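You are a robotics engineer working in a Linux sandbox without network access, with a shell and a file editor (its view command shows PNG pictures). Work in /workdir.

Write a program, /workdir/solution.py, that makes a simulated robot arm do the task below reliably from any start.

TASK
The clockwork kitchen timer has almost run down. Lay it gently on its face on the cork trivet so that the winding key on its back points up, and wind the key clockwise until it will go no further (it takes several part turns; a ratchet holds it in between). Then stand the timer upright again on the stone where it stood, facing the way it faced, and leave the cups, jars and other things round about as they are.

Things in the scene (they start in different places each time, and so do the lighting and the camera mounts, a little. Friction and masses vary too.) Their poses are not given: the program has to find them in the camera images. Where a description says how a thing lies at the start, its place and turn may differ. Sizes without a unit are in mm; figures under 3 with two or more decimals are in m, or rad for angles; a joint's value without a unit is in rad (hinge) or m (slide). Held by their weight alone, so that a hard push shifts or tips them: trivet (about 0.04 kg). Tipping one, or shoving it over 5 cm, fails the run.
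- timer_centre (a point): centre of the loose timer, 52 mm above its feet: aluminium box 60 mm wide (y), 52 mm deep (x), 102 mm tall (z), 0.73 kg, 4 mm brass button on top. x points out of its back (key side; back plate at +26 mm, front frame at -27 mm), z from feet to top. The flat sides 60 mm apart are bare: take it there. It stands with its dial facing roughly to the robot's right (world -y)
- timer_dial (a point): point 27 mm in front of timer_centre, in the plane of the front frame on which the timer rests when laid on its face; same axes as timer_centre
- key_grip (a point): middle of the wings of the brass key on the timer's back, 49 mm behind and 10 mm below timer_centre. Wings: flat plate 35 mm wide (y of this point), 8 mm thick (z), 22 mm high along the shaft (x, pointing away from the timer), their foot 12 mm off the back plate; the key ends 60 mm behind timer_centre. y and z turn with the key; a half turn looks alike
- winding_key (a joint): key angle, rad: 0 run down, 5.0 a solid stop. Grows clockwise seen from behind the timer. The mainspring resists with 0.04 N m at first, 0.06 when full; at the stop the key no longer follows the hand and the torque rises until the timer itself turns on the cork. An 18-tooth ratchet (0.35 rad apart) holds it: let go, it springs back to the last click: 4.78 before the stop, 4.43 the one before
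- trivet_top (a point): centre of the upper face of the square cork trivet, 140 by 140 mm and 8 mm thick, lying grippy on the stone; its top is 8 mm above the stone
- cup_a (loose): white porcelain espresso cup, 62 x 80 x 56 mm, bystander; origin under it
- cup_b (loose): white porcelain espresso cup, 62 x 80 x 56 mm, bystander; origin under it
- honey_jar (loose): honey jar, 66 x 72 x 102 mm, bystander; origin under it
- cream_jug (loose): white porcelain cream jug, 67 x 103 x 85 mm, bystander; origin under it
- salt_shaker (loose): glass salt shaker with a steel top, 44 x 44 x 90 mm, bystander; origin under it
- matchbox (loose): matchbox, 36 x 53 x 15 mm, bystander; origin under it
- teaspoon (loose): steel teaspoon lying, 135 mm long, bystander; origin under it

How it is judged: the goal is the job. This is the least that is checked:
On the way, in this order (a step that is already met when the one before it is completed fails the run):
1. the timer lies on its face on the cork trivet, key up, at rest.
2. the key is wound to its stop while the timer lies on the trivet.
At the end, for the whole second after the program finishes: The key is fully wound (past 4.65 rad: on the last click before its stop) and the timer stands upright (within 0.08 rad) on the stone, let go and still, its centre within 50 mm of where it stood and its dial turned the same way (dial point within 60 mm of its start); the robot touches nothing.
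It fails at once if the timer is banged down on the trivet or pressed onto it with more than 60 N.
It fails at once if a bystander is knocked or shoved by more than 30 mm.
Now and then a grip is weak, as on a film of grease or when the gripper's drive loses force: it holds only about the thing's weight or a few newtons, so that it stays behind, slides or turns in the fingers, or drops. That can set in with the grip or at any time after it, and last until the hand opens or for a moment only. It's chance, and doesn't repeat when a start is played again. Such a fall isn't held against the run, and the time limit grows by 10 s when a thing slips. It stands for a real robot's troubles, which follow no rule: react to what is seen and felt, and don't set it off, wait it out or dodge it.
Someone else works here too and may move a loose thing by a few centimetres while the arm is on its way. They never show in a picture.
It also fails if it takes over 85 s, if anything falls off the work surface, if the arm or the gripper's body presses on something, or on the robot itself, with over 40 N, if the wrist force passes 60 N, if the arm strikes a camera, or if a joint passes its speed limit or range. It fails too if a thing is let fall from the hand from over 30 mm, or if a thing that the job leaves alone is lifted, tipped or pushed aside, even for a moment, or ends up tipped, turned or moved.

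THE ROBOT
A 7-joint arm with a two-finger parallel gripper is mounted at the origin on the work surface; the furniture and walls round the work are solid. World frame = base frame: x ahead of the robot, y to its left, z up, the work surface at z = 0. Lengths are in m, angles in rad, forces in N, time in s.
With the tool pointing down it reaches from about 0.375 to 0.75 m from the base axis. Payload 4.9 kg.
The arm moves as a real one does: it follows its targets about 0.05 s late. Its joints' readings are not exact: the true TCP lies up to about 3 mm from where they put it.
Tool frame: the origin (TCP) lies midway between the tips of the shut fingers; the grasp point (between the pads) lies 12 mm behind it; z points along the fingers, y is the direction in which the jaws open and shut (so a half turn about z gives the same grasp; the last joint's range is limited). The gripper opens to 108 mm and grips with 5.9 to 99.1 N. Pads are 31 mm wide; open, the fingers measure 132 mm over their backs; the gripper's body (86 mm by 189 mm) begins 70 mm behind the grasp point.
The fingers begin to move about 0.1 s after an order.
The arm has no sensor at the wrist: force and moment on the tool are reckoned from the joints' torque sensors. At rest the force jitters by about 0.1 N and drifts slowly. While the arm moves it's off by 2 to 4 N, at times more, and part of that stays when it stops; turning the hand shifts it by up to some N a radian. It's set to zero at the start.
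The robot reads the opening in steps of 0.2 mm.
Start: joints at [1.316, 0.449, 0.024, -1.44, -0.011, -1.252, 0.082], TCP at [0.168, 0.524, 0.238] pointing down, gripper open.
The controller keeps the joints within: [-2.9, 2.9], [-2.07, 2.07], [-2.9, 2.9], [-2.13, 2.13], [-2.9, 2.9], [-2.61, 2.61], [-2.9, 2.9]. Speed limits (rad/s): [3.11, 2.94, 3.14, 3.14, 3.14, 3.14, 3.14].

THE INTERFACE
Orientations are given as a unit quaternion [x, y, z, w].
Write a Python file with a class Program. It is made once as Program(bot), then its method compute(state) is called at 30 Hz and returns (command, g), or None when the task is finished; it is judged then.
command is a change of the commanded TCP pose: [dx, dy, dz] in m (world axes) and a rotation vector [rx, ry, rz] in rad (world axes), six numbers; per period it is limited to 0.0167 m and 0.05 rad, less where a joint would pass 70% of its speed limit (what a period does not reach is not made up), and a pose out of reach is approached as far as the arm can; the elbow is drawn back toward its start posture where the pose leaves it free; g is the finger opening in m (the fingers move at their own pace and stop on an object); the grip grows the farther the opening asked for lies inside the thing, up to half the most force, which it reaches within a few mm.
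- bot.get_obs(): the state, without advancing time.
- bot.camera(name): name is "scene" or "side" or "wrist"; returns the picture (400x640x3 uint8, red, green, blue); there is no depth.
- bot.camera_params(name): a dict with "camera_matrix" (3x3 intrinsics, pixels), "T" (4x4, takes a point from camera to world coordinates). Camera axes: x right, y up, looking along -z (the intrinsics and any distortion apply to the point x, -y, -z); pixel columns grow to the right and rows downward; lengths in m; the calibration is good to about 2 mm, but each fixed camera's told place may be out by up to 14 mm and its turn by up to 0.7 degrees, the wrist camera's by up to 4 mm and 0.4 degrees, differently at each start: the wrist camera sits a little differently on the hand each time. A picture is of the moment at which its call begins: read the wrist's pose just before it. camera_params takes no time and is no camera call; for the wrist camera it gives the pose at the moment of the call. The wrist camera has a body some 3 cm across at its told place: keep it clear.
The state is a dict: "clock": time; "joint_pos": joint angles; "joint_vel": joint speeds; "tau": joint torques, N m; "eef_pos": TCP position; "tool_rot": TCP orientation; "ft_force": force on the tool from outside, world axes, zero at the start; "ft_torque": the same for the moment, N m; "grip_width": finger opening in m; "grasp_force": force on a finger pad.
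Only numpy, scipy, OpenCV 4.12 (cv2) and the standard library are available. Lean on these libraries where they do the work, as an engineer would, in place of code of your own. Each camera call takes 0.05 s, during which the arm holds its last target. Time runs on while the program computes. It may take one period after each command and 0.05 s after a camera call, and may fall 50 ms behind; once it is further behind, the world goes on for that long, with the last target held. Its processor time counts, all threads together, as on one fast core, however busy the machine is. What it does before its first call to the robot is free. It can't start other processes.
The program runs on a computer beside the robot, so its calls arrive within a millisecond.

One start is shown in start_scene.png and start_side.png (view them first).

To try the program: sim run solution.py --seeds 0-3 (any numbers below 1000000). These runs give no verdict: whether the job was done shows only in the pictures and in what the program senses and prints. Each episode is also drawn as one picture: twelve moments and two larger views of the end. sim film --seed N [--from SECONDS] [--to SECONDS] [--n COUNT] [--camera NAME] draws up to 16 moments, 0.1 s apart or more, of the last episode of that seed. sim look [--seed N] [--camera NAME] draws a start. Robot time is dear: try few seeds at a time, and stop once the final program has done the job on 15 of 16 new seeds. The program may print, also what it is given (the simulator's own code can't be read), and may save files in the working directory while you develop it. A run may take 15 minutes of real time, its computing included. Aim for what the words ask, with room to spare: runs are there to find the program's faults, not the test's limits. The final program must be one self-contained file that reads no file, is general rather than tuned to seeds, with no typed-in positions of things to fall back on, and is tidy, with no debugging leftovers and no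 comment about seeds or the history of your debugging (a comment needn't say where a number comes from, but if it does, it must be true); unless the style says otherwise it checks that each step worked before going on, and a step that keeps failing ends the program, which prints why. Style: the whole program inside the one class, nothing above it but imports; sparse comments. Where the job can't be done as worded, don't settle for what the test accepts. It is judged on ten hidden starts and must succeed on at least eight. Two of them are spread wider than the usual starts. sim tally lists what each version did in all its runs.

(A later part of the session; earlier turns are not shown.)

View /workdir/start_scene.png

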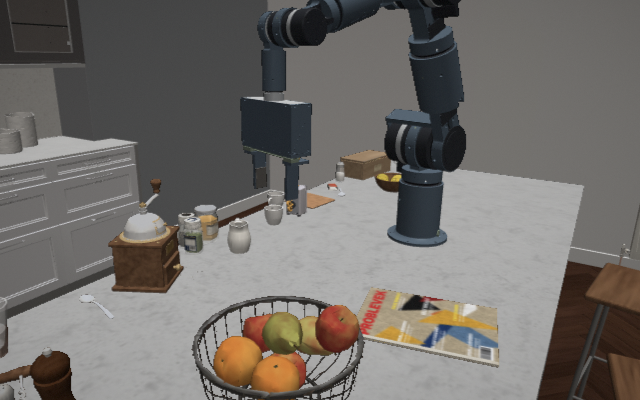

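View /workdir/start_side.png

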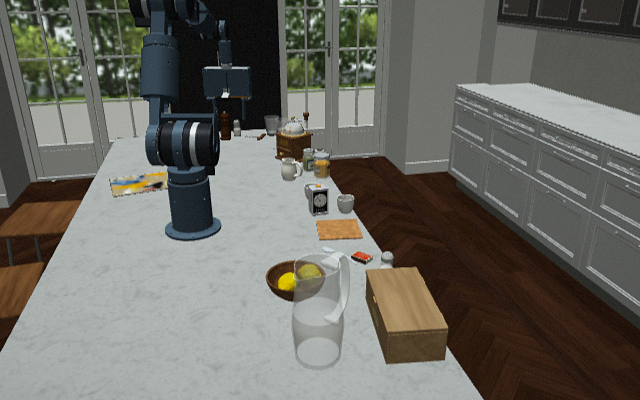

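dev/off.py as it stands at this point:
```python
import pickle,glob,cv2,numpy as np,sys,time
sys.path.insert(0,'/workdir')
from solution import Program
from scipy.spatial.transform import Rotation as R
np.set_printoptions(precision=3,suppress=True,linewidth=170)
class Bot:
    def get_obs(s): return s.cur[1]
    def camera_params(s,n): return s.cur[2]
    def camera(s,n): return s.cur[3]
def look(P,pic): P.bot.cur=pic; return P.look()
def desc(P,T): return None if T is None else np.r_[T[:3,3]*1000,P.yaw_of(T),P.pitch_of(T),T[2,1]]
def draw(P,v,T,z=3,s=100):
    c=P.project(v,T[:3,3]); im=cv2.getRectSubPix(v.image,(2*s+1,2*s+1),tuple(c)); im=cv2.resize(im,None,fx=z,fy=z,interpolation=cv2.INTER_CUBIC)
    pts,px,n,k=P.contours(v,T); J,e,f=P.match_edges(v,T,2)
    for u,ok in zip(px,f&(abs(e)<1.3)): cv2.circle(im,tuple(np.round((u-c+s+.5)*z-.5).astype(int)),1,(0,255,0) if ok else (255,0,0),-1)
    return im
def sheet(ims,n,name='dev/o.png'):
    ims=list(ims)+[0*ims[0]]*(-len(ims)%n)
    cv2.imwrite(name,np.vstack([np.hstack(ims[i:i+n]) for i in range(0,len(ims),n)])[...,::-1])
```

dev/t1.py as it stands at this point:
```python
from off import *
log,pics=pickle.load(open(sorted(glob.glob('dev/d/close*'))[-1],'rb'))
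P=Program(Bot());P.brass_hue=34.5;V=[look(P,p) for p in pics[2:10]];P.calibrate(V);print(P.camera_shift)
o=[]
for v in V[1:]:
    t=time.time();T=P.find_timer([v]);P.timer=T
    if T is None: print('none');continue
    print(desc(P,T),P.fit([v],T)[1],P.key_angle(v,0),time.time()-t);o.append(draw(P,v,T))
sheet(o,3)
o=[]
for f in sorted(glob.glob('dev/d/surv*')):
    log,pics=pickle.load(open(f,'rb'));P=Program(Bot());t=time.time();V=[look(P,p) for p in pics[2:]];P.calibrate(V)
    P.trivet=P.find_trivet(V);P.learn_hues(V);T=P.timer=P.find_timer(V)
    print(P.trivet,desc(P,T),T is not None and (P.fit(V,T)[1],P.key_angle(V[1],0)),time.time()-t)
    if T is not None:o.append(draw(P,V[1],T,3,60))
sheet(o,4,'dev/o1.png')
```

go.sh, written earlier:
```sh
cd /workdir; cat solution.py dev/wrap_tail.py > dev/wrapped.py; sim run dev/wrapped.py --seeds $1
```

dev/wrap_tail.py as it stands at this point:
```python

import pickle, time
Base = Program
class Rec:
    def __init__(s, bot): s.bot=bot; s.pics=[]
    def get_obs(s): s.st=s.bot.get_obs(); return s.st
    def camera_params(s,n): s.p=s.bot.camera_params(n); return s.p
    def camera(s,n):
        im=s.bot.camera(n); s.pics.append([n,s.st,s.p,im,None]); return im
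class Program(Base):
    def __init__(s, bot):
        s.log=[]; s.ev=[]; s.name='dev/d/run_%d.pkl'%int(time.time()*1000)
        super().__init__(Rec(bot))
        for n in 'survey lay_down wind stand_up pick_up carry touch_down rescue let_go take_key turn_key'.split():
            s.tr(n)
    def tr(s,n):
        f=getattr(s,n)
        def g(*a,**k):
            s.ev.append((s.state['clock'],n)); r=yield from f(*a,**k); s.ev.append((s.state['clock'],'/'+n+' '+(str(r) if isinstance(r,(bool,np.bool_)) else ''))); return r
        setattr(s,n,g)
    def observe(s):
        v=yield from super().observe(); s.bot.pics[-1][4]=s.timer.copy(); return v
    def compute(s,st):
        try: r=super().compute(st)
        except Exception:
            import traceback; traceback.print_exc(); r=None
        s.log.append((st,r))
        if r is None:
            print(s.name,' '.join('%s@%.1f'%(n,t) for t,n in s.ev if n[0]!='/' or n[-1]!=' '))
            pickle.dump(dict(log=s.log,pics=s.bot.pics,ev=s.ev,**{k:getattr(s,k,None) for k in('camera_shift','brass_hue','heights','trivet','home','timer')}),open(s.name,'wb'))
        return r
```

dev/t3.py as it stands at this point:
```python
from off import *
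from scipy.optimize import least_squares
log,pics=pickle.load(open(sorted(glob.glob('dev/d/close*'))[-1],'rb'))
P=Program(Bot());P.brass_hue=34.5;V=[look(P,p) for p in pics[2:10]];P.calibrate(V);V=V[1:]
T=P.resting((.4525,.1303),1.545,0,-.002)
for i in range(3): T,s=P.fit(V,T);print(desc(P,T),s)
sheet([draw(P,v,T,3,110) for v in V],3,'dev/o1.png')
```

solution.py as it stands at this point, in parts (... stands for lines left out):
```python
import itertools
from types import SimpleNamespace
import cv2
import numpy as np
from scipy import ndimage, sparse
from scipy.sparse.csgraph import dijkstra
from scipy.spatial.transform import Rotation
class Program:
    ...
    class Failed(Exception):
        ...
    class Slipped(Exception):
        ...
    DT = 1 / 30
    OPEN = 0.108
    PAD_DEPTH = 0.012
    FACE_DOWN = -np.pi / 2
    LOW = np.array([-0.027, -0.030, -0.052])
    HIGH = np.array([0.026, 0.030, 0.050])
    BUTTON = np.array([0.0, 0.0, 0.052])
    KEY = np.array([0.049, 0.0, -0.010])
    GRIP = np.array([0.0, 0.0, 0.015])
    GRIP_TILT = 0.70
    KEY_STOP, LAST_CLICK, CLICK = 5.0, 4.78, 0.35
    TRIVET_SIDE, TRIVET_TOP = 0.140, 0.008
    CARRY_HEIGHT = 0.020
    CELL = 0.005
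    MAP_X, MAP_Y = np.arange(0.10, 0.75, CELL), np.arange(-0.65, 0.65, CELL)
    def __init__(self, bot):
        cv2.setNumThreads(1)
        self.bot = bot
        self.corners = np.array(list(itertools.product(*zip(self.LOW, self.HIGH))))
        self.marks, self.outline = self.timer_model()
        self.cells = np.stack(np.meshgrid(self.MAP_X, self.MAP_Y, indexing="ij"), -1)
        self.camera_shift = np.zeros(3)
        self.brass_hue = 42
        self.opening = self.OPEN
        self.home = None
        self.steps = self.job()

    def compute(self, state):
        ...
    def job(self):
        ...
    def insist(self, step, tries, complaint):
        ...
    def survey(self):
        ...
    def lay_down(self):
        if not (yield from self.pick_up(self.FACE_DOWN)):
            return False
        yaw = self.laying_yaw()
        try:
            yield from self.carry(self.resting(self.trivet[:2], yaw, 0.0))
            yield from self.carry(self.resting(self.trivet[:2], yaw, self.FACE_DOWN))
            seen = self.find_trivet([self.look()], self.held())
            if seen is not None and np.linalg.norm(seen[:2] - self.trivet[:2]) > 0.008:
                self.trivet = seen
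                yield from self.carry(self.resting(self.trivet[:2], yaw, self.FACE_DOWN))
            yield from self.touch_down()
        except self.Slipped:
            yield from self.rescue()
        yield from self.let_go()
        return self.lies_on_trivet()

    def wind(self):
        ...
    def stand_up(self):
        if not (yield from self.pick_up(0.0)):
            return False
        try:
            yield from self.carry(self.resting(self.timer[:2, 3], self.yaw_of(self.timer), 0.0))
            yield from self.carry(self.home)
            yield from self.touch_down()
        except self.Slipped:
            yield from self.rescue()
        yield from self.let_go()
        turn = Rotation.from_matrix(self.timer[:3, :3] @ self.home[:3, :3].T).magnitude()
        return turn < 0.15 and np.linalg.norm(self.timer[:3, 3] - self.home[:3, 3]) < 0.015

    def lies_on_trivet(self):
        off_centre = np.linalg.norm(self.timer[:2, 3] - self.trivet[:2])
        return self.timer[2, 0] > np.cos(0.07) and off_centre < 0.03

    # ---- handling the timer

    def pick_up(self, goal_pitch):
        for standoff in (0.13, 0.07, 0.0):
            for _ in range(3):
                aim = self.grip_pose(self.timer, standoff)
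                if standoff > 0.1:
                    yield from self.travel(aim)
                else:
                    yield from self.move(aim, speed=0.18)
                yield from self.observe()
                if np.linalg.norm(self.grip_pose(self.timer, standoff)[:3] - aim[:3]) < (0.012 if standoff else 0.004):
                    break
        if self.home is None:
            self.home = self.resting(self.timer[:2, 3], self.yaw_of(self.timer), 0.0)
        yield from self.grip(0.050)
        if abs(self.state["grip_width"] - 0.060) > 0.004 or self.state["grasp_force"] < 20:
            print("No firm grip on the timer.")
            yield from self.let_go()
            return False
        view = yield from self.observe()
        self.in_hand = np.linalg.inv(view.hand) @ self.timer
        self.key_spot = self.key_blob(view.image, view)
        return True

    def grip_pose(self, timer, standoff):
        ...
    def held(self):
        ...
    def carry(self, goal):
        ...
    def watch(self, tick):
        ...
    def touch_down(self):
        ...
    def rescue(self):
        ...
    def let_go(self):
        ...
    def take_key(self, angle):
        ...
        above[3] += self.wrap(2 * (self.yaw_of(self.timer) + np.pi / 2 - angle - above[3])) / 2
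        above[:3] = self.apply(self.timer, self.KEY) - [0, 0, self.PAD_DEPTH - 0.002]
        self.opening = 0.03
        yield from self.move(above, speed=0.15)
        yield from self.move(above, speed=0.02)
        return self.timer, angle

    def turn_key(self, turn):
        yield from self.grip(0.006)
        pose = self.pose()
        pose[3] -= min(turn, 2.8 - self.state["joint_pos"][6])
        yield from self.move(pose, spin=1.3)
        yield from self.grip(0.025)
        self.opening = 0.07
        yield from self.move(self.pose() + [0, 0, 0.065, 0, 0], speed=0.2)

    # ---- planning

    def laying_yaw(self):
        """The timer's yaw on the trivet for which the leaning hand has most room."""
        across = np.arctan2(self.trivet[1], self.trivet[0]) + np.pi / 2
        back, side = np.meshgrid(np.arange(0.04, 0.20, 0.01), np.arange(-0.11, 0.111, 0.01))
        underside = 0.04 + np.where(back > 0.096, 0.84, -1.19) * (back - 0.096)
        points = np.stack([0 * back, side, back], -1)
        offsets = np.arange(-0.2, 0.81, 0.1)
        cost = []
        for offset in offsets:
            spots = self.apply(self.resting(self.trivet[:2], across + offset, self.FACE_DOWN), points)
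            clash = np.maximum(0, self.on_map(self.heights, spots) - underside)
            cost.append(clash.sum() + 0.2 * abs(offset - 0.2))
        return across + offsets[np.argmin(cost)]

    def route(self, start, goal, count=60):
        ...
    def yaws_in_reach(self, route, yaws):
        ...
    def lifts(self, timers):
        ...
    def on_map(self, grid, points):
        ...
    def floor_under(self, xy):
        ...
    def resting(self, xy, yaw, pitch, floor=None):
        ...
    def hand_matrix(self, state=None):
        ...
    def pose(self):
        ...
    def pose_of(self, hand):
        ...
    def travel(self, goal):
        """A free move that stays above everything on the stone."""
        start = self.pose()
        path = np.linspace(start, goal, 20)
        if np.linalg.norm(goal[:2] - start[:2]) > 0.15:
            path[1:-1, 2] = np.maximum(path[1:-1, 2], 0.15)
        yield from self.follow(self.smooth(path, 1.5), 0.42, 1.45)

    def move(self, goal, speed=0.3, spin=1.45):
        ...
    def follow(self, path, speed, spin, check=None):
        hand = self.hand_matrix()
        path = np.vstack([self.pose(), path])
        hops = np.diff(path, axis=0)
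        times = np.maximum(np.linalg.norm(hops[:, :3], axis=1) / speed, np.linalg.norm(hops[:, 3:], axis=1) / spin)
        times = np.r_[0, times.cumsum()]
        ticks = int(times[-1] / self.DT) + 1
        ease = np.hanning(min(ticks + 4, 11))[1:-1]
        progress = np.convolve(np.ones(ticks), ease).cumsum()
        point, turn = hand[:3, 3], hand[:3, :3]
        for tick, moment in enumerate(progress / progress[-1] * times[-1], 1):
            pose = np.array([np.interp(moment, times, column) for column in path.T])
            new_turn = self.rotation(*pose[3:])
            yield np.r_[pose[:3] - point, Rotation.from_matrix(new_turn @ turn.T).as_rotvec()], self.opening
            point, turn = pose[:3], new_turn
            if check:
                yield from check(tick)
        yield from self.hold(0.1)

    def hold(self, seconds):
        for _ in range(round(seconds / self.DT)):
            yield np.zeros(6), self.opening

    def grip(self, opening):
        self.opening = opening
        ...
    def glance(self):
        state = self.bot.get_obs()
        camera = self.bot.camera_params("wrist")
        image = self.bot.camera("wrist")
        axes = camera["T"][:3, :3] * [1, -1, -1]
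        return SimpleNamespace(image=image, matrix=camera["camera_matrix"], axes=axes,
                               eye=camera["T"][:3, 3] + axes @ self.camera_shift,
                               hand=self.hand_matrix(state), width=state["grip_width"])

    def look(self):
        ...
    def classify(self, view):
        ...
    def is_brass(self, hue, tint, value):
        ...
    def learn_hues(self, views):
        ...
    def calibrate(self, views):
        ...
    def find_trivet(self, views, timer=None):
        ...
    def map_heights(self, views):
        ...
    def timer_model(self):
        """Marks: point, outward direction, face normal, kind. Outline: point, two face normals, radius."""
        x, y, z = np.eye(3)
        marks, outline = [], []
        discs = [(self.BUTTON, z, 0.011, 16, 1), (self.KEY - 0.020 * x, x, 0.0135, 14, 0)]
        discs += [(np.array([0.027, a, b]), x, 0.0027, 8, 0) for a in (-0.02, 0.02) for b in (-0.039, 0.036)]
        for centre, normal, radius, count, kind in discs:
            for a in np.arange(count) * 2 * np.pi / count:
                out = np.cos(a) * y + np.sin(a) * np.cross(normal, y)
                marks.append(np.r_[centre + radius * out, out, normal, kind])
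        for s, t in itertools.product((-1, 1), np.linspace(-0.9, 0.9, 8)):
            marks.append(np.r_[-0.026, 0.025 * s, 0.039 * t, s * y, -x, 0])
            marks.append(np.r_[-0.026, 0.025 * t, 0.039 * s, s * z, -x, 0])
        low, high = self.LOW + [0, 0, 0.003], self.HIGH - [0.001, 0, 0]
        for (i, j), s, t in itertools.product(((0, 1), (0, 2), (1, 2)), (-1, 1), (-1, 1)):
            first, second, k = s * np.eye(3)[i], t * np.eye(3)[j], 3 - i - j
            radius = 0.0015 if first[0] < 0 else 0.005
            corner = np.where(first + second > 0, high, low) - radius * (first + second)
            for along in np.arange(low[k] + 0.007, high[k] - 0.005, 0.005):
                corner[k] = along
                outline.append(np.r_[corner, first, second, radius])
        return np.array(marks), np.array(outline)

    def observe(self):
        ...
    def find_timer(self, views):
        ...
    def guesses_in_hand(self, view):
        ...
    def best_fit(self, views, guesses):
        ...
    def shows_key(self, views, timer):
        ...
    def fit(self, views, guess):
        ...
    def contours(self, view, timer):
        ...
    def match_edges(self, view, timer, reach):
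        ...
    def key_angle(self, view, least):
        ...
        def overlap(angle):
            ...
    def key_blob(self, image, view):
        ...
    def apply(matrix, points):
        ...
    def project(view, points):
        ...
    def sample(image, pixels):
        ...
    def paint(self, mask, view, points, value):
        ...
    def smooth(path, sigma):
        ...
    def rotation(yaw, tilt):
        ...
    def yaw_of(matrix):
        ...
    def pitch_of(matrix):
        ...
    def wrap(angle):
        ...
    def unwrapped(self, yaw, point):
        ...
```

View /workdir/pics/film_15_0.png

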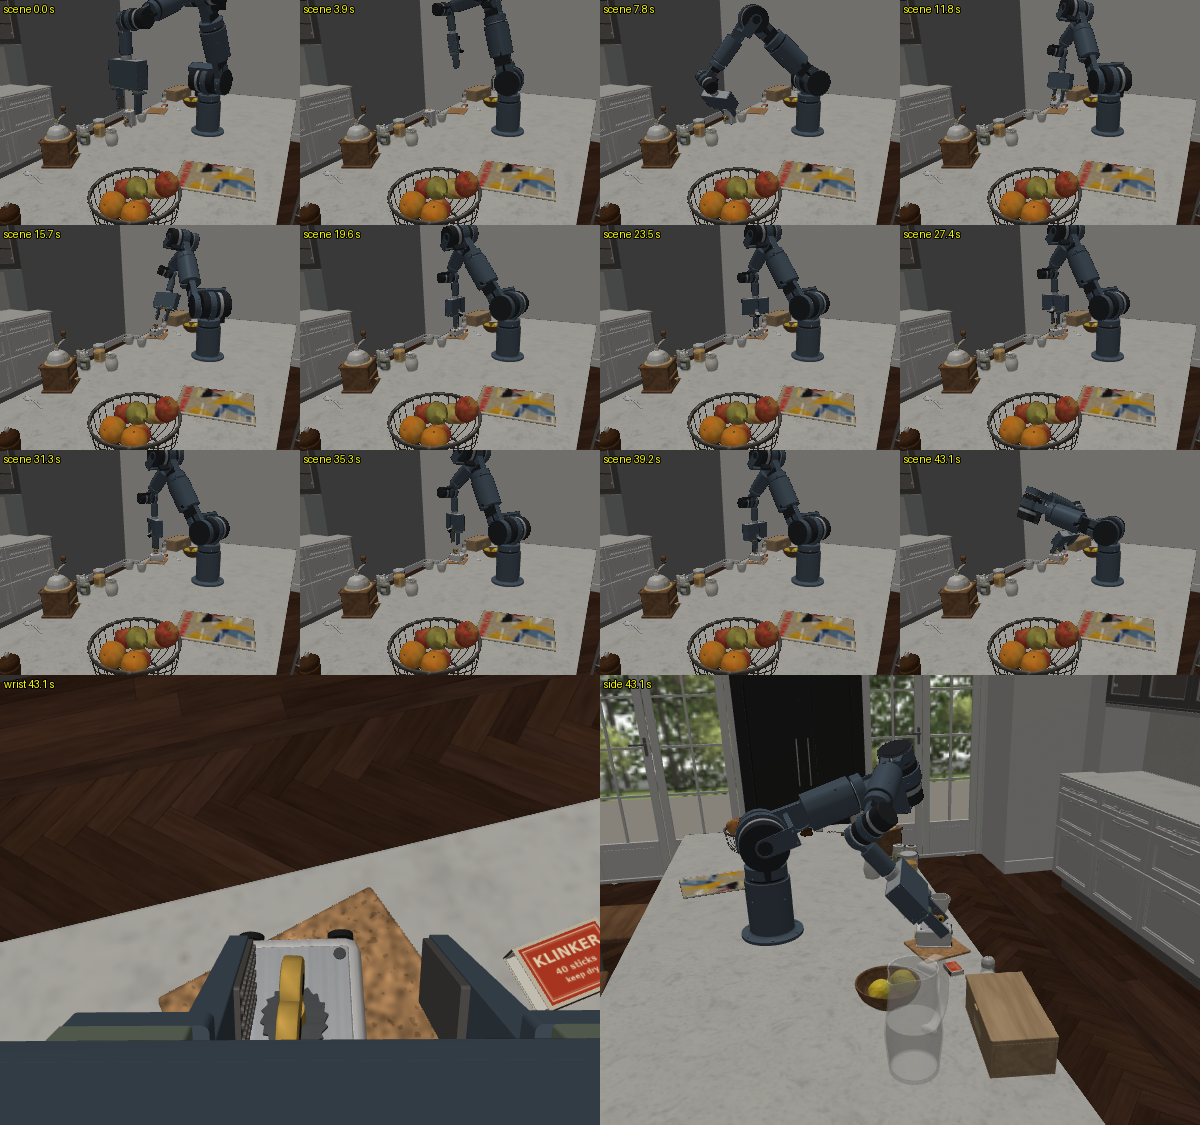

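```bash
cd /workdir; cat > dev/wrap_tail.py <<'E'

import pickle, time
Base = Program
class Rec:
    def __init__(s, bot, out): s.bot=bot; s.out=out
    def get_obs(s): s.st=s.bot.get_obs(); return s.st
    def camera_params(s,n): s.p=s.bot.camera_params(n); return s.p
    def camera(s,n):
        im=s.bot.camera(n); s.out('pic',[n,s.st,s.p,im,None]); return im
class Program(Base):
    def __init__(s, bot):
        s.ev=[]; s.name='dev/d/run_%d.pkl'%int(time.time()*1000); s.f=open(s.name,'wb')
        super().__init__(Rec(bot,s.out))
        for n in 'survey lay_down wind stand_up pick_up carry touch_down rescue let_go take_key turn_key'.split():
            s.tr(n)
    def out(s,k,v): pickle.dump((k,v),s.f); s.f.flush()
    def tr(s,n):
        f=getattr(s,n)
        def e(x): s.ev.append((s.state['clock'],x)); s.out('ev',s.ev[-1])
        def g(*a,**k):
            e(n); r=yield from f(*a,**k); e('/'+n+' '+(str(r) if isinstance(r,(bool,np.bool_)) else ''))
            if n=='survey': s.out('meta',{k:getattr(s,k,None) for k in('camera_shift','brass_hue','heights','trivet','timer')}); print(s.name)
            return r
        setattr(s,n,g)
    def observe(s,*a,**k):
        v=yield from super().observe(*a,**k); s.out('timer',s.timer.copy()); return v
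    def compute(s,st):
        try: r=super().compute(st)
        except Exception:
            import traceback; print(traceback.format_exc()); r=None
        s.out('log',(st,r))
        if r is None:
            print(' '.join('%s@%.1f'%(n,t) for t,n in s.ev if n in('wind','stand_up','rescue','lay_down') or 'False' in n))
        return r
E
cat >> dev/off.py <<'E'
def load(i=-1):
    f=open(sorted(glob.glob('dev/d/run_*'))[i] if isinstance(i,int) else glob.glob('dev/d/run_*%s*'%i)[0],'rb');D=dict(pic=[],ev=[],log=[],meta=[])
    while True:
        try:k,v=pickle.load(f)
        except Exception:break
        if k=='timer':D['pic'][-1][4]=v
        else:D[k].append(v)
    P=Program(Bot())
    for k,v in (D['meta'][0] if D['meta'] else {}).items(): setattr(P,k,v)
    return P,D
def plot(D,t0=0,t1=99,name='dev/o.png'):
    L=[s for s,r in D['log'] if t0<=s['clock']<=t1];t=np.array([s['clock'] for s in L]);W=1700;rows=[]
    X=(t-t[0])/(t[-1]-t[0])*(W-80)+70
    for key,f in dict(force=lambda s:s['ft_force'],tz=lambda s:[s['ft_torque'][2]],grasp=lambda s:[s['grasp_force'],s['grip_width']*1000],z=lambda s:[s['eef_pos'][2]*1000],q=lambda s:s['joint_pos']).items():
        Y=np.array([f(s) for s in L]);h=260;im=np.full((h,W,3),255,'u1');lo,hi=Y.min(),Y.max()+1e-6
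        for v in np.linspace(lo,hi,6):
            y=int(h-10-(v-lo)/(hi-lo)*(h-20));cv2.line(im,(70,y),(W,y),(225,)*3);cv2.putText(im,'%.2f'%v,(0,y+4),0,.45,(0,0,0))
        for k,(te,n) in enumerate(D['ev']):
            if t[0]<=te<=t[-1] and n[0]!='/':
                x=int(np.interp(te,t,X));cv2.line(im,(x,0),(x,h),(190,)*3)
                if key=='z':cv2.putText(im,'%s %.1f'%(n,te),(x,15+(k%7)*14),0,.4,(0,0,0))
        for y,c in zip(Y.T,[(0,0,255),(0,160,0),(255,0,0),(0,0,0),(200,0,200),(0,180,220),(180,180,0)]):
            cv2.polylines(im,[np.c_[X,h-10-(y-lo)/(hi-lo)*(h-20)].astype('i4')],0,c,1,cv2.LINE_AA)
        cv2.putText(im,key,(80,25),0,.6,(0,0,0));rows.append(im)
    cv2.imwrite(name,np.vstack(rows))
E
python3 - <<'E'
s=open('solution.py').read()
def rep(a,b):
    global s
    assert s.count(a)==1,a
    s=s.replace(a,b)
rep("    def pick_up(self, goal_pitch):\n","    def pick_up(self):\n        self.opening = self.OPEN\n")
rep("self.pick_up(self.FACE_DOWN)","self.pick_up()");rep("self.pick_up(0.0)","self.pick_up()")
rep('''        yield from self.grip(0.006)
''','''        yield from self.grip(0.006)
        rest = self.state["ft_force"][2]
        for _ in range(15):
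            if self.state["ft_force"][2] - rest > 6:
                break
            yield np.array([0, 0, -0.00015, 0, 0, 0]), self.opening
        yield from self.hold(0.2)
''')
open('solution.py','w').write(s)
E
bash dev/go.sh 0; cd /workdir; python3 -c "
import sys;sys.path.insert(0,'dev')
from off import *
P,D=load();plot(D)
o=[]
for p in D['pic']:
    if p[4] is not None:
        v=look(P,p);print(round(p[1]['clock'],1),desc(P,p[4]),round(P.fit([v],p[4])[1],2));o.append(draw(P,v,p[4],1.5,120))
sheet(o,5,'dev/o1.png')"
```

View /workdir/dev/o.png

View /workdir/dev/o1.png

```text
seed 0: ran (41.32 s, 0.15 s of it while the program computed)
  peaks (forces smoothed over 0.04 s; joint_speed as a share of its limit): {'wrist_N': 16.82, 'joint_speed': 0.69}
  printed:
    dev/d/run_1799214205686.pkl
    Key at 3.74 rad, timer turned -0.00 rad.
    Key at 4.78 rad, timer turned 0.13 rad.
    The timer is wound and stands in its place.
    lay_down@3.2 wind@15.2 stand_up@26.8
seed 0 drawn, picture: /workdir/pics/film_16_0.png
1 run
5.0 [450.806 127.694  46.869   1.565  -0.      0.   ] 0.77
5.8 [451.17  127.869  47.43    1.561  -0.      0.   ] 0.8
6.7 [451.097 129.21   49.442   1.538  -0.      0.   ] 0.83
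7.3 [450.872 129.217  49.394   1.543  -0.      0.   ] 0.92
15.2 [ 455.542 -214.672   31.678    1.438   -1.571    0.   ] 0.9
16.3 [ 454.903 -217.03    31.201    1.437   -1.571   -0.   ] 0.96
17.0 [ 454.725 -216.777   31.314    1.438   -1.571    0.   ] 0.95
21.9 [ 455.451 -216.351   31.716    1.438   -1.571    0.   ] 0.96
22.0 [ 455.404 -216.372   31.548    1.439   -1.571    0.   ] 0.95
22.4 [ 455.66  -216.253   32.164    1.436   -1.571   -0.   ] 0.96
26.8 [ 456.529 -215.668   31.945    1.309   -1.571   -0.   ] 1.0
29.7 [ 455.848 -214.623   32.524    1.307   -1.571    0.   ] 0.9
30.4 [ 456.409 -213.926   31.911    1.305   -1.571   -0.   ] 0.84
31.2 [ 456.045 -214.733   32.848    1.308   -1.571    0.   ] 0.89
31.9 [ 456.536 -215.137   33.385    1.31    -1.571    0.   ] 0.84
40.0 [451.32  130.115  49.602   1.531   0.      0.   ] 0.88
```

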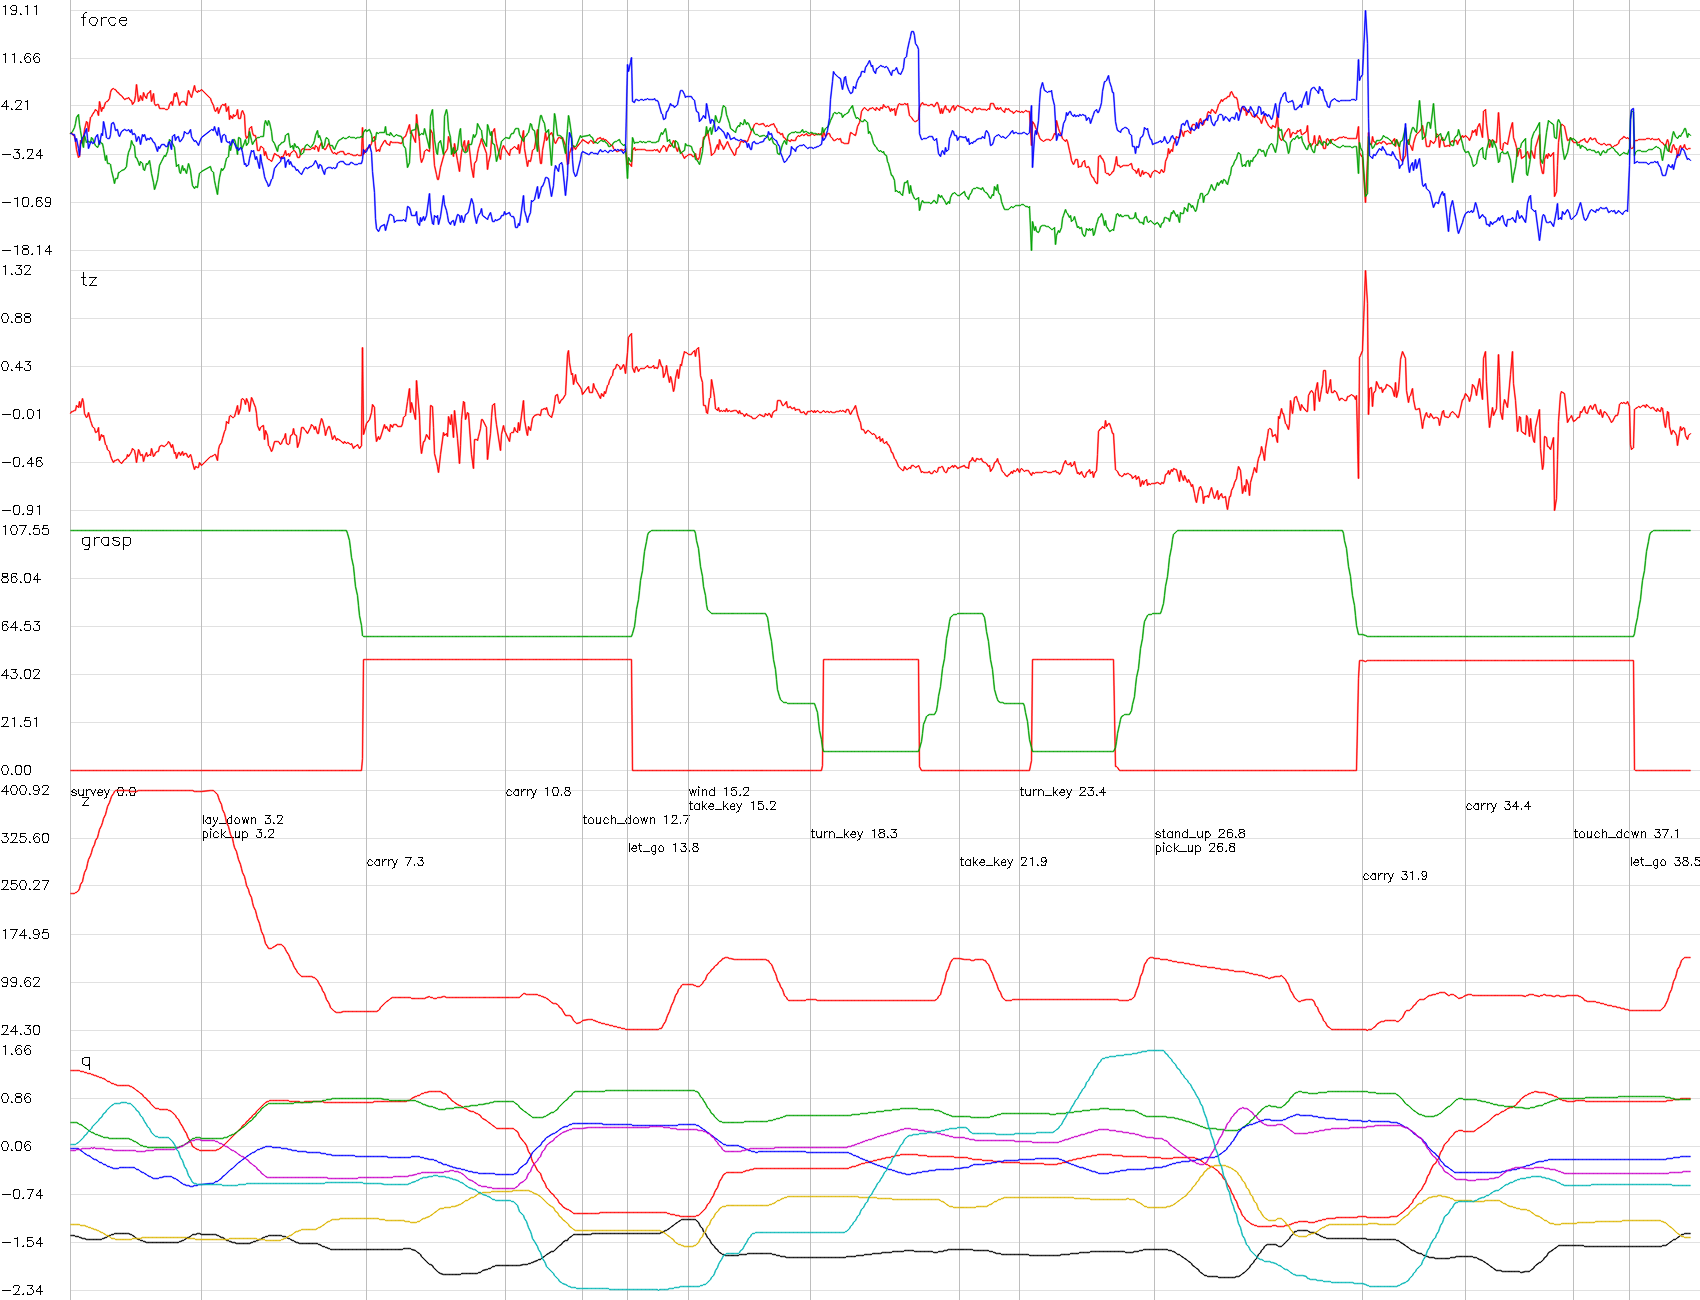

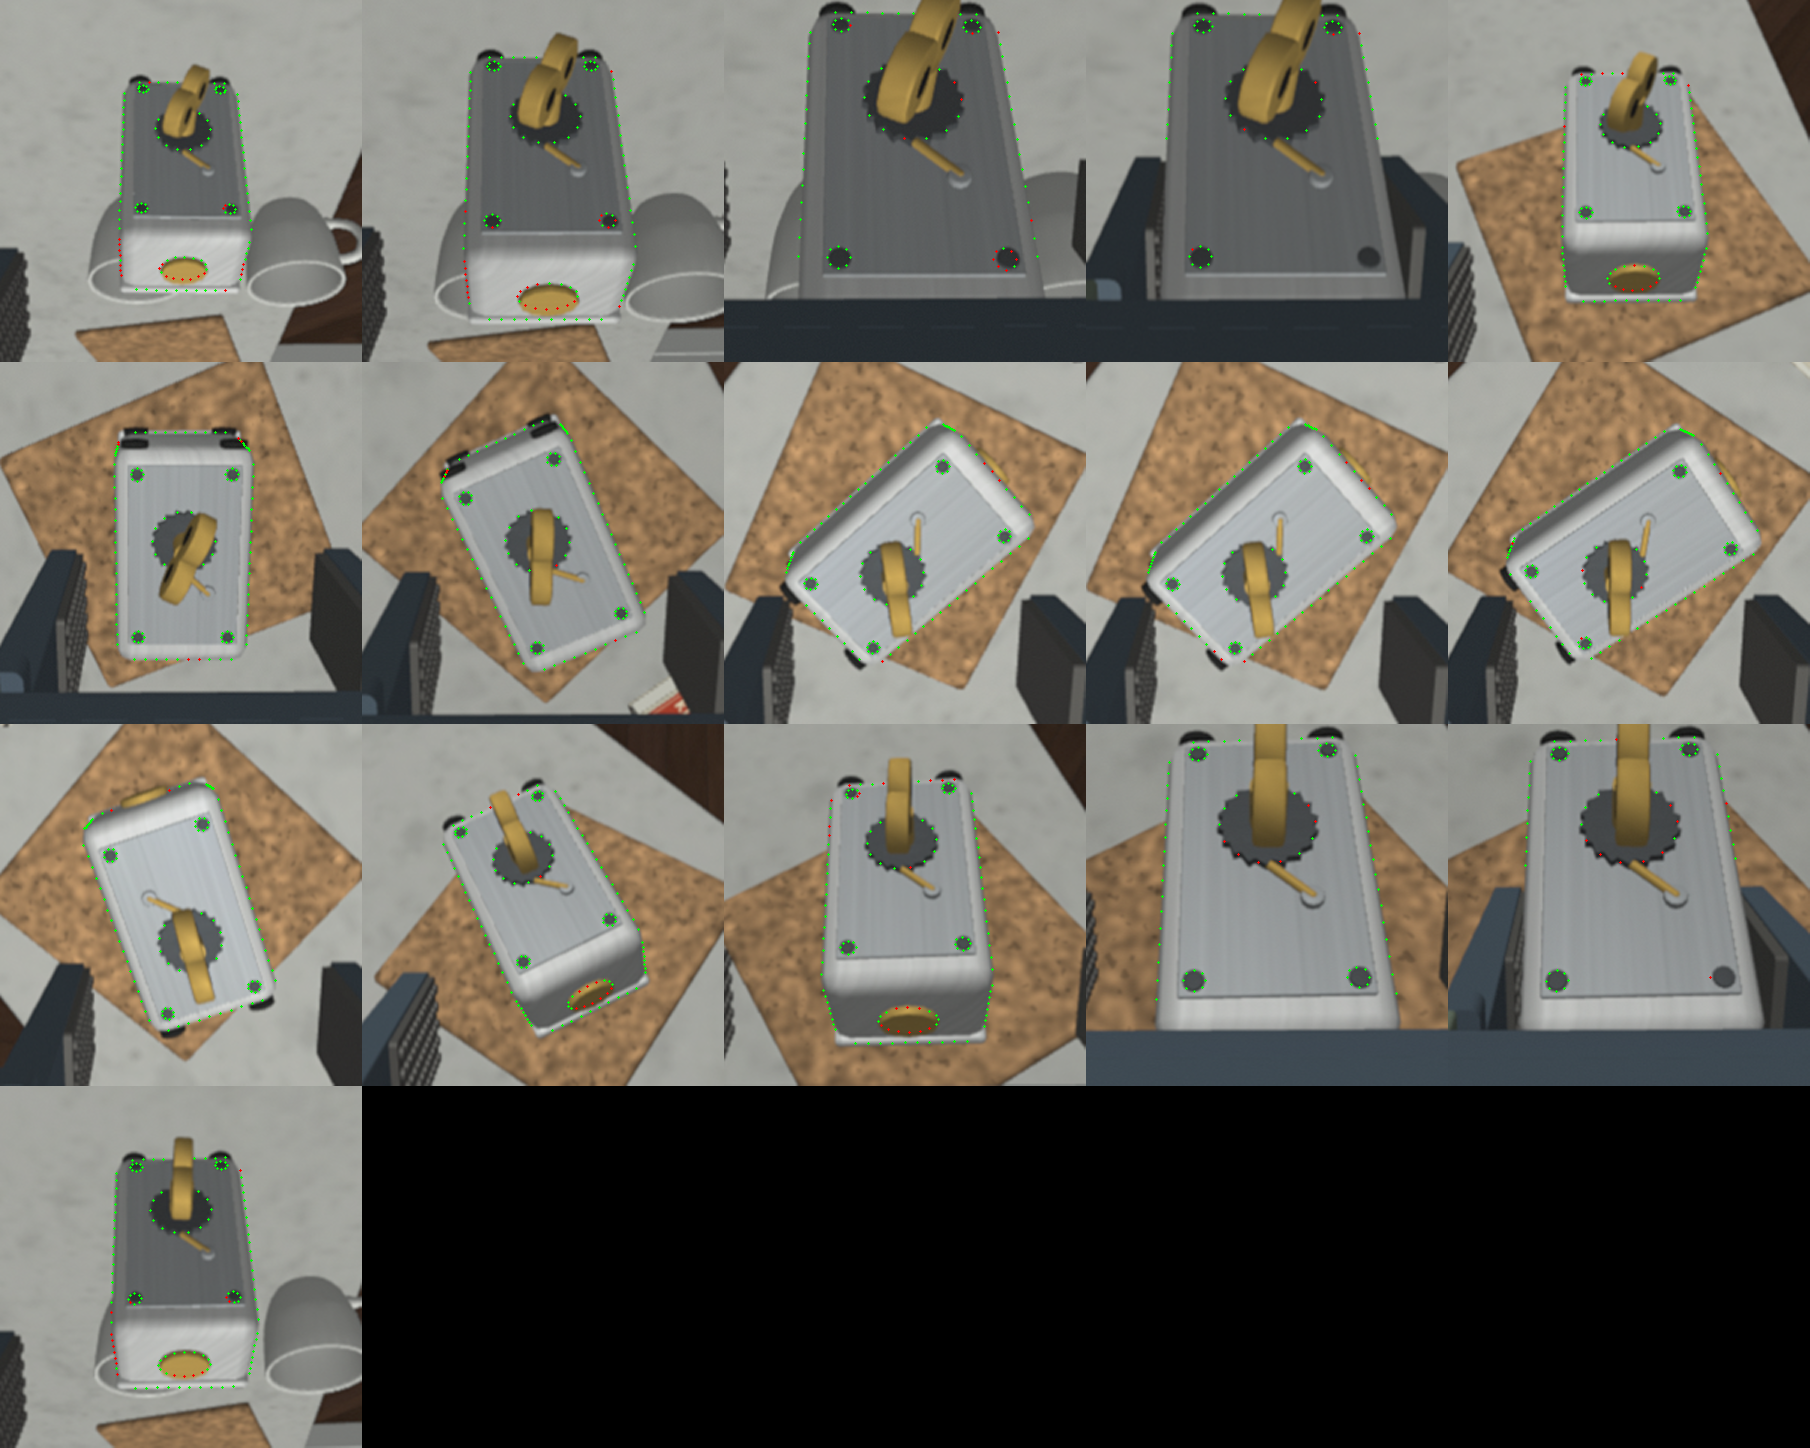

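```bash
cd /workdir; cat > dev/t4.py <<'E'
from off import *
import itertools
from scipy.optimize import least_squares
P,D=load();S=[(look(P,p),p[4].copy()) for p in D['pic'] if p[4] is not None]
log,pics=pickle.load(open(sorted(glob.glob('dev/d/close*'))[-1],'rb'))
for p in pics[3:10]:
    v=look(P,p);S.append((v,P.fit([v],P.resting((.4525,.1303),1.545,0,-.002))[0]))
g0=dict(bx=0,bz=52,br=11,rx=29,rr=13.5,sx=27,sy=20,s1=-39,s2=36,sr=2.7,dx=-26,dy=25,d1=-39,d2=39,lo=-49,hi=50,back=25,w=30,r=5,fw=30,flo=-49,fhi=50)
def model(g):
    g={k:v/1000 for k,v in zip(g0,g)};x,y,z=np.eye(3);marks,outline=[],[]
    discs=[(np.array([g['bx'],0,g['bz']]),z,g['br'],16,1),(np.array([g['rx'],0,-.01]),x,g['rr'],14,0)]
    discs+=[(np.array([g['sx'],a,b]),x,g['sr'],8,0) for a in(-g['sy'],g['sy']) for b in(g['s1'],g['s2'])]
    for c,n,r,count,kind in discs:
        for a in np.arange(count)*2*np.pi/count:
            out=np.cos(a)*y+np.sin(a)*np.cross(n,y);marks.append(np.r_[c+r*out,out,n,kind])
    for s,t in itertools.product((-1,1),np.linspace(-.9,.9,8)):
        marks.append(np.r_[g['dx'],g['dy']*s,.039*t,s*y,-x,0]);marks.append(np.r_[g['dx'],.025*t,g['d2' if s>0 else 'd1'],s*z,-x,0])
    for (i,j),s,t in itertools.product(((0,1),(0,2),(1,2)),(-1,1),(-1,1)):
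        f,se,k=s*np.eye(3)[i],t*np.eye(3)[j],3-i-j
        fr=f[0]<0;r=.0015 if fr else g['r']
        low=np.array([-.027,-g['fw'],g['flo']]) if fr else np.array([-.027,-g['w'],g['lo']]);high=np.array([.025,g['fw'],g['fhi']]) if fr else np.array([g['back'],g['w'],g['hi']])
        c=np.where(f+se>0,high,low)-r*(f+se)
        for al in np.arange([-.027,-.03,-.049][k]+.007,[.025,.03,.05][k]-.005,.005): c[k]=al;outline.append(np.r_[c,f,se,r])
    return np.array(marks),np.array(outline)
def pts(v,T,M,O):
    eye=P.apply(np.linalg.inv(T),v.eye);rays=eye-O[:,:3];al=np.cross(O[:,3:6],O[:,6:9]);out=np.cross(al,rays)
    out*=np.sign((out*(O[:,3:6]+O[:,6:9])).sum(1))[:,None]/np.linalg.norm(out,axis=1)[:,None]
    return P.apply(T,np.vstack([M[:,:3],O[:,:3]+O[:,9:]*out]))
g=np.array(list(g0.values()),float);gi=g.copy()
X=np.array([np.r_[T[:3,3]*1000,P.yaw_of(T)*100] for v,T in S]);pit=[0 if T[2,2]>.5 else -np.pi/2 for v,T in S]
def TT(x,p): T=P.resting(x[:2]/1000,x[3]/100,p,0);T[2,3]=x[2]/1000;return T
for it in range(4):
    P.marks,P.outline=model(g);obs=[]
    for (v,_),x,p in zip(S,X,pit):
        T=TT(x,p);q,px,n,k=P.contours(v,T);J,e,f=P.match_edges(v,T,4 if it<2 else 3);A=pts(v,T,P.marks,P.outline)
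        idx=np.linalg.norm(q[:,None]-A,axis=2).argmin(1);obs.append((idx[f],(px+e[:,None]*n)[f],n[f]))
    def res(z):
        M,O=model(z[:len(g)]);Z=z[len(g):-1].reshape(-1,4);r=[(z[:len(g)]-gi)/2]
        for (v,_),x,p,(i,u,n) in zip(S,Z,pit,obs): r.append(((P.project(v,pts(v,TT(x,p),M,O)[i])-u)*n).sum(1)*2);r.append([(x[2]-z[-1]-(52 if p==0 else 35))*2])
        return np.concatenate(r)
    o=least_squares(res,np.r_[g,X.ravel(),-2],loss='soft_l1',max_nfev=8);g=o.x[:len(g)];X=o.x[len(g):-1].reshape(-1,4)
    print({k:round(float(v),1) for k,v in zip(g0,g)},o.x[-1],np.median(abs(o.fun))/2)
print(X)
E
python3 dev/t4.py
```

```text
{'bx': -0.5, 'bz': 50.4, 'br': 10.8, 'rx': 28.1, 'rr': 13.2, 'sx': 25.8, 'sy': 19.6, 's1': -38.6, 's2': 34.0, 'sr': 2.4, 'dx': -26.0, 'dy': 24.1, 'd1': -36.7, 'd2': 38.2, 'lo': -49.6, 'hi': 48.3, 'back': 23.7, 'w': 29.1, 'r': 7.0, 'fw': 29.2, 'flo': -48.3, 'fhi': 47.7} 4.7483317691610685 0.33235471493055213
{'bx': 0.0, 'bz': 51.4, 'br': 11.0, 'rx': 28.9, 'rr': 13.4, 'sx': 26.7, 'sy': 19.9, 's1': -39.1, 's2': 34.7, 'sr': 2.5, 'dx': -25.9, 'dy': 24.5, 'd1': -36.9, 'd2': 39.2, 'lo': -50.1, 'hi': 49.2, 'back': 24.6, 'w': 29.5, 'r': 7.1, 'fw': 29.6, 'flo': -48.8, 'fhi': 48.7} 0.7197840570154557 0.3262078112103394
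{'bx': 0.1, 'bz': 52.1, 'br': 11.1, 'rx': 28.9, 'rr': 13.6, 'sx': 26.8, 'sy': 20.0, 's1': -39.2, 's2': 35.1, 'sr': 2.5, 'dx': -25.7, 'dy': 24.6, 'd1': -37.2, 'd2': 39.4, 'lo': -50.3, 'hi': 49.8, 'back': 24.9, 'w': 29.8, 'r': 7.2, 'fw': 29.8, 'flo': -49.1, 'fhi': 49.4} -0.7763485805308793 0.31408443898285554
{'bx': 0.2, 'bz': 52.1, 'br': 11.0, 'rx': 28.9, 'rr': 13.6, 'sx': 26.8, 'sy': 20.0, 's1': -39.2, 's2': 35.1, 'sr': 2.5, 'dx': -25.3, 'dy': 24.7, 'd1': -37.6, 'd2': 39.0, 'lo': -50.3, 'hi': 49.9, 'back': 24.9, 'w': 29.8, 'r': 7.4, 'fw': 29.7, 'flo': -49.1, 'fhi': 49.4} -0.6990665110684345 0.312495504801793
[[ 450.931  132.16    51.125  157.812]
 [ 451.216  130.99    50.392  156.533]
 [ 451.312  131.409   51.153  155.34 ]
 [ 450.954  131.41    51.23   155.27 ]
 [ 455.19  -216.872   34.315  143.759]
 [ 454.863 -216.676   34.178  143.635]
 [ 454.935 -216.439   34.434  143.628]
 [ 455.791 -217.072   34.107  143.652]
 [ 455.781 -217.103   34.097  143.638]
 [ 455.7   -216.947   34.138  143.727]
 [ 456.097 -216.838   34.515  130.693]
 [ 455.357 -216.181   34.758  130.733]
 [ 455.809 -215.922   34.582  130.674]
 [ 455.521 -216.567   35.143  130.773]
 [ 456.195 -216.687   35.193  131.003]
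 [ 451.592  132.062   51.289  153.735]
 [ 451.537  131.389   51.425  154.47 ]
 [ 450.481  132.473   51.397  154.421]
 [ 451.154  131.244   51.029  154.406]
 [ 450.315  132.837   51.589  154.585]
 [ 451.572  130.761   48.227  158.383]
 [ 454.43   128.043   51.931  154.657]
 [ 453.846  129.591   50.37   155.273]]
```

```bash
cd /workdir; cat > dev/ed.py <<'E'
class Ed:
    def __init__(s): s.s=open('/workdir/solution.py').read()
    def rep(s,a,b):
        assert s.s.count(a)==1,(s.s.count(a),a)
        s.s=s.s.replace(a,b)
    def between(s,a,b,new):
        i=s.s.index(a);j=s.s.index(b,i);s.s=s.s[:i]+new+s.s[j:]
    def save(s): open('/workdir/solution.py','w').write(s.s)
E
python3 - <<'E'
import sys;sys.path.insert(0,'dev')
from ed import Ed
e=Ed();rep=e.rep
rep("0.0027, 8, 0) for a in (-0.02, 0.02) for b in (-0.039, 0.036)]","0.0025, 8, 0) for a in (-0.02, 0.02) for b in (-0.039, 0.035)]")
rep("np.r_[-0.026, 0.025 * s, 0.039 * t","np.r_[-0.0255, 0.0247 * s, 0.038 * t")
rep("np.r_[-0.026, 0.025 * t, 0.039 * s,","np.r_[-0.0255, 0.0247 * t, 0.0007 + 0.0383 * s,")
rep("self.LOW + [0, 0, 0.003]","self.LOW + [0, 0, 0.002]")
rep("radius = 0.0015 if first[0] < 0 else 0.005","radius = 0.002 if first[0] < 0 else 0.0075")
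e.between("    def turn_key(","    # ---- planning",'''    def turn_key(self, turn):
        """Turns the key while pressing lightly, so that the cork keeps the timer from following."""
        rest = self.state["ft_force"][2]
        yield from self.grip(0.006)
        turn = min(turn, 2.8 - self.state["joint_pos"][6])
        for share in np.r_[np.zeros(8), self.profile(turn / 1.3), np.zeros(4)]:
            rise = np.clip(1e-5 * (self.state["ft_force"][2] - rest - 10), -2e-4, 2e-4)
            yield np.array([0, 0, rise, 0, 0, -turn * share]), self.opening
        yield from self.grip(0.025)
        self.opening = 0.07
        yield from self.move(self.pose() + [0, 0, 0.065, 0, 0], speed=0.2)

''')
rep('''        ticks = int(times[-1] / self.DT) + 1
        ease = np.hanning(min(ticks + 4, 11))[1:-1]
        progress = np.convolve(np.ones(ticks), ease).cumsum()
''','')
rep("enumerate(progress / progress[-1] * times[-1], 1)","enumerate(self.profile(times[-1]).cumsum() * times[-1], 1)")
rep("    def hold(self",'''    def profile(self, seconds):
        """The share of a move made in each period, eased in and out."""
        ticks = int(seconds / self.DT) + 1
        shares = np.convolve(np.ones(ticks), np.hanning(min(ticks + 4, 11))[1:-1])
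        return shares / shares.sum()

    def hold(self''')
rep('''        start = self.pose()
        path = np.linspace(start, goal, 20)
''','''        start = self.pose()
        path = np.linspace(start, goal, 20)
        if abs(goal[3] - start[3]) > 1:
            path[:, 4] = np.interp(np.arange(20), [0, 4, 13, 19], [start[4], 0, 0, goal[4]])
''')
rep("(0.012 if standoff else 0.004)","(0.012 if standoff else 0.002)")
rep("np.linalg.norm(self.grip_pose(self.timer, standoff)[:3] - aim[:3]) <","np.linalg.norm((self.grip_pose(self.timer, standoff) - self.pose()) * [1, 1, 1, 0.05, 0.05]) <")
rep("np.arange(-0.2, 0.81, 0.1)","np.arange(0.0, 0.61, 0.1)")
rep("abs(offset - 0.2)","abs(offset - 0.3)")
e.save()
E
python3 dev/t1.py | cut -c1-130; bash dev/go.sh 1-8 | grep -v drawn
```

```text
[ 0.001 -0.002  0.   ]
[452.043 129.962  48.247   1.54   -0.      0.   ] 0.8556701030927835 1.9272680452594615 0.03059101104736328
[450.629 131.739  50.8     1.547  -0.      0.   ] 0.9534883720930233 1.9417582344089617 0.024620771408081055
none
[450.501 132.046  50.971   1.551   0.      0.   ] 0.9612403100775194 1.9392801620924665 0.024673938751220703
[450.65  130.542  46.386   1.578   0.     -0.   ] 0.9431818181818182 0.21073527588344718 0.02787303924560547
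[455.863 127.008  52.888   1.476  -0.     -0.   ] 0.9416666666666667 1.5102241014799154 0.058211326599121094
[454.255 130.013  49.52    1.547   0.     -0.   ] 0.9 1.8967295597484277 0.04773068428039551
[ 0.46  -0.215  0.3  ] [453.049 134.661  51.355   1.552  -0.      0.   ] (np.float64(0.8990384615384616), np.float64(1.87579813084
[ 0.46  -0.095  1.3  ] [388.582 304.758  41.569   1.987   0.     -0.   ] (np.float64(0.9243697478991597), np.float64(1.52944578313
[ 0.475 -0.23   0.1  ] [487.568 141.207  50.193   1.589  -0.     -0.   ] (np.float64(0.9377777777777778), np.float64(1.88727896995
[ 0.415 -0.185  1.3  ] [476.148  96.536  55.957   1.809  -0.      0.   ] (np.float64(0.9377777777777778), np.float64(1.38762602842
[ 0.415 -0.1    1.5  ] [339.869 311.238  47.939   1.969   0.      0.   ] (np.float64(0.9759036144578314), np.float64(1.42836363636
[ 0.425 -0.2    0.3  ] [491.307 131.001  46.085   1.168  -0.      0.   ] (np.float64(0.8670212765957447), np.float64(1.90166311300
[ 0.44 -0.18  1.4 ] [467.597  89.599  52.795   1.332   0.     -0.   ] (np.float64(0.8689320388349514), np.float64(0.77072684085510
[ 0.43  -0.115  0.   ] [412.365 238.089  48.471   1.142  -0.      0.   ] (np.float64(0.8531468531468531), np.float64(1.51879185119
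[ 0.43  -0.215  0.   ] [443.584 238.31   47.959   1.901   0.     -0.   ] (np.float64(0.8435754189944135), np.float64(1.81353665689
[ 0.42 -0.08  0.3 ] [458.395 130.543  48.578   1.404  -0.     -0.   ] (np.float64(0.927536231884058), np.float64(1.500000000000000
[ 0.405 -0.185  0.   ] [394.446 175.631  49.421   1.906   0.      0.   ] (np.float64(0.8866995073891626), np.float64(1.86509466437
[ 0.42 -0.18  0.1 ] [449.765 177.873  44.866   1.651  -0.      0.   ] (np.float64(0.868020304568528), np.float64(1.3)) 0.134788751
seed 1: ran (28.13 s, 0.18 s of it while the program computed)
  peaks (forces smoothed over 0.04 s; joint_speed as a share of its limit): {'wrist_N': 22.48, 'joint_speed': 0.53}
  printed:
    dev/d/run_1799214323760.pkl
    The timer slipped.
    The timer slipped.
    Giving up: the timer is lost from sight
    lay_down@3.2 rescue@10.9 /lay_down False@16.5 lay_down@16.5 rescue@21.2 /touch_down False@22.4
seed 2: ran (42.38 s, 0.13 s of it while the program computed)
  peaks (forces smoothed over 0.04 s; joint_speed as a share of its limit): {'wrist_N': 17.85, 'joint_speed': 0.69}; upsets: ['trivet was moved 19 mm at 10.2 s']
  printed:
    dev/d/run_1799214323698.pkl
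    Key at 3.74 rad, timer turned 0.00 rad.
    Key at 4.79 rad, timer turned 0.11 rad.
    The timer is wound and stands in its place.
    lay_down@3.2 wind@15.7 stand_up@27.2
seed 3: ran (42.62 s, 0.13 s of it while the program computed)
  peaks (forces smoothed over 0.04 s; joint_speed as a share of its limit): {'wrist_N': 15.43, 'joint_speed': 0.69}; upsets: ['trivet was moved 25 mm at 6.6 s']
  printed:
    dev/d/run_1799214323648.pkl
    Key at 3.38 rad, timer turned -0.00 rad.
    Key at 4.77 rad, timer turned 0.14 rad.
    The timer is wound and stands in its place.
    lay_down@3.2 wind@15.7 stand_up@27.6
seed 4: ran (42.58 s, 0.12 s of it while the program computed)
  peaks (forces smoothed over 0.04 s; joint_speed as a share of its limit): {'wrist_N': 16.75, 'joint_speed': 0.69}
  printed:
    dev/d/run_1799214323838.pkl
    Key at 3.41 rad, timer turned -0.00 rad.
    Key at 4.80 rad, timer turned 0.12 rad.
    The timer is wound and stands in its place.
    lay_down@3.2 wind@16.5 stand_up@28.2
seed 5: ran (35.03 s, 0.12 s of it while the program computed)
  peaks (forces smoothed over 0.04 s; joint_speed as a share of its limit): {'wrist_N': 19.97, 'joint_speed': 0.48}
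  printed:
    dev/d/run_1799214352004.pkl
    The timer slipped.
    The timer slipped.
    The timer slipped.
    The timer slipped.
    Giving up: the timer could not be laid on the trivet
    lay_down@3.2 rescue@11.2 /lay_down False@14.1 lay_down@14.1 rescue@17.8 /lay_down False@20.7 lay_down@20.7 rescue@23.9 /touch_down False@25.2 /lay_down False@26.7 lay_down@26.7 rescue@30.8 /lay_down False@33.7
seed 6: ran (41.75 s, 0.12 s of it while the program computed)
  peaks (forces smoothed over 0.04 s; joint_speed as a share of its limit): {'wrist_N': 14.6, 'joint_speed': 0.69}
  printed:
    dev/d/run_1799214367557.pkl
    Key at 3.72 rad, timer turned -0.00 rad.
    Key at 4.80 rad, timer turned 0.14 rad.
    The timer is wound and stands in its place.
    lay_down@3.2 wind@15.3 stand_up@27.0
seed 7: ran (41.51 s, 0.12 s of it while the program computed)
  peaks (forces smoothed over 0.04 s; joint_speed as a share of its limit): {'wrist_N': 15.86, 'joint_speed': 0.69}
  printed:
    dev/d/run_1799214368452.pkl
    Key at 3.38 rad, timer turned 0.00 rad.
    Key at 4.78 rad, timer turned 0.14 rad.
    The timer is wound and stands in its place.
    lay_down@3.2 wind@15.4 stand_up@27.2
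seed 8: ran (41.63 s, 0.12 s of it while the program computed)
  peaks (forces smoothed over 0.04 s; joint_speed as a share of its limit): {'wrist_N': 15.65, 'joint_speed': 0.69}; upsets: ['trivet was moved 16 mm at 10.0 s']
  printed:
    dev/d/run_1799214377549.pkl
    Key at 3.73 rad, timer turned 0.00 rad.
    Key at 4.78 rad, timer turned 0.13 rad.
    The timer is wound and stands in its place.
    lay_down@3.2 wind@15.4 stand_up@26.8
8 run
```

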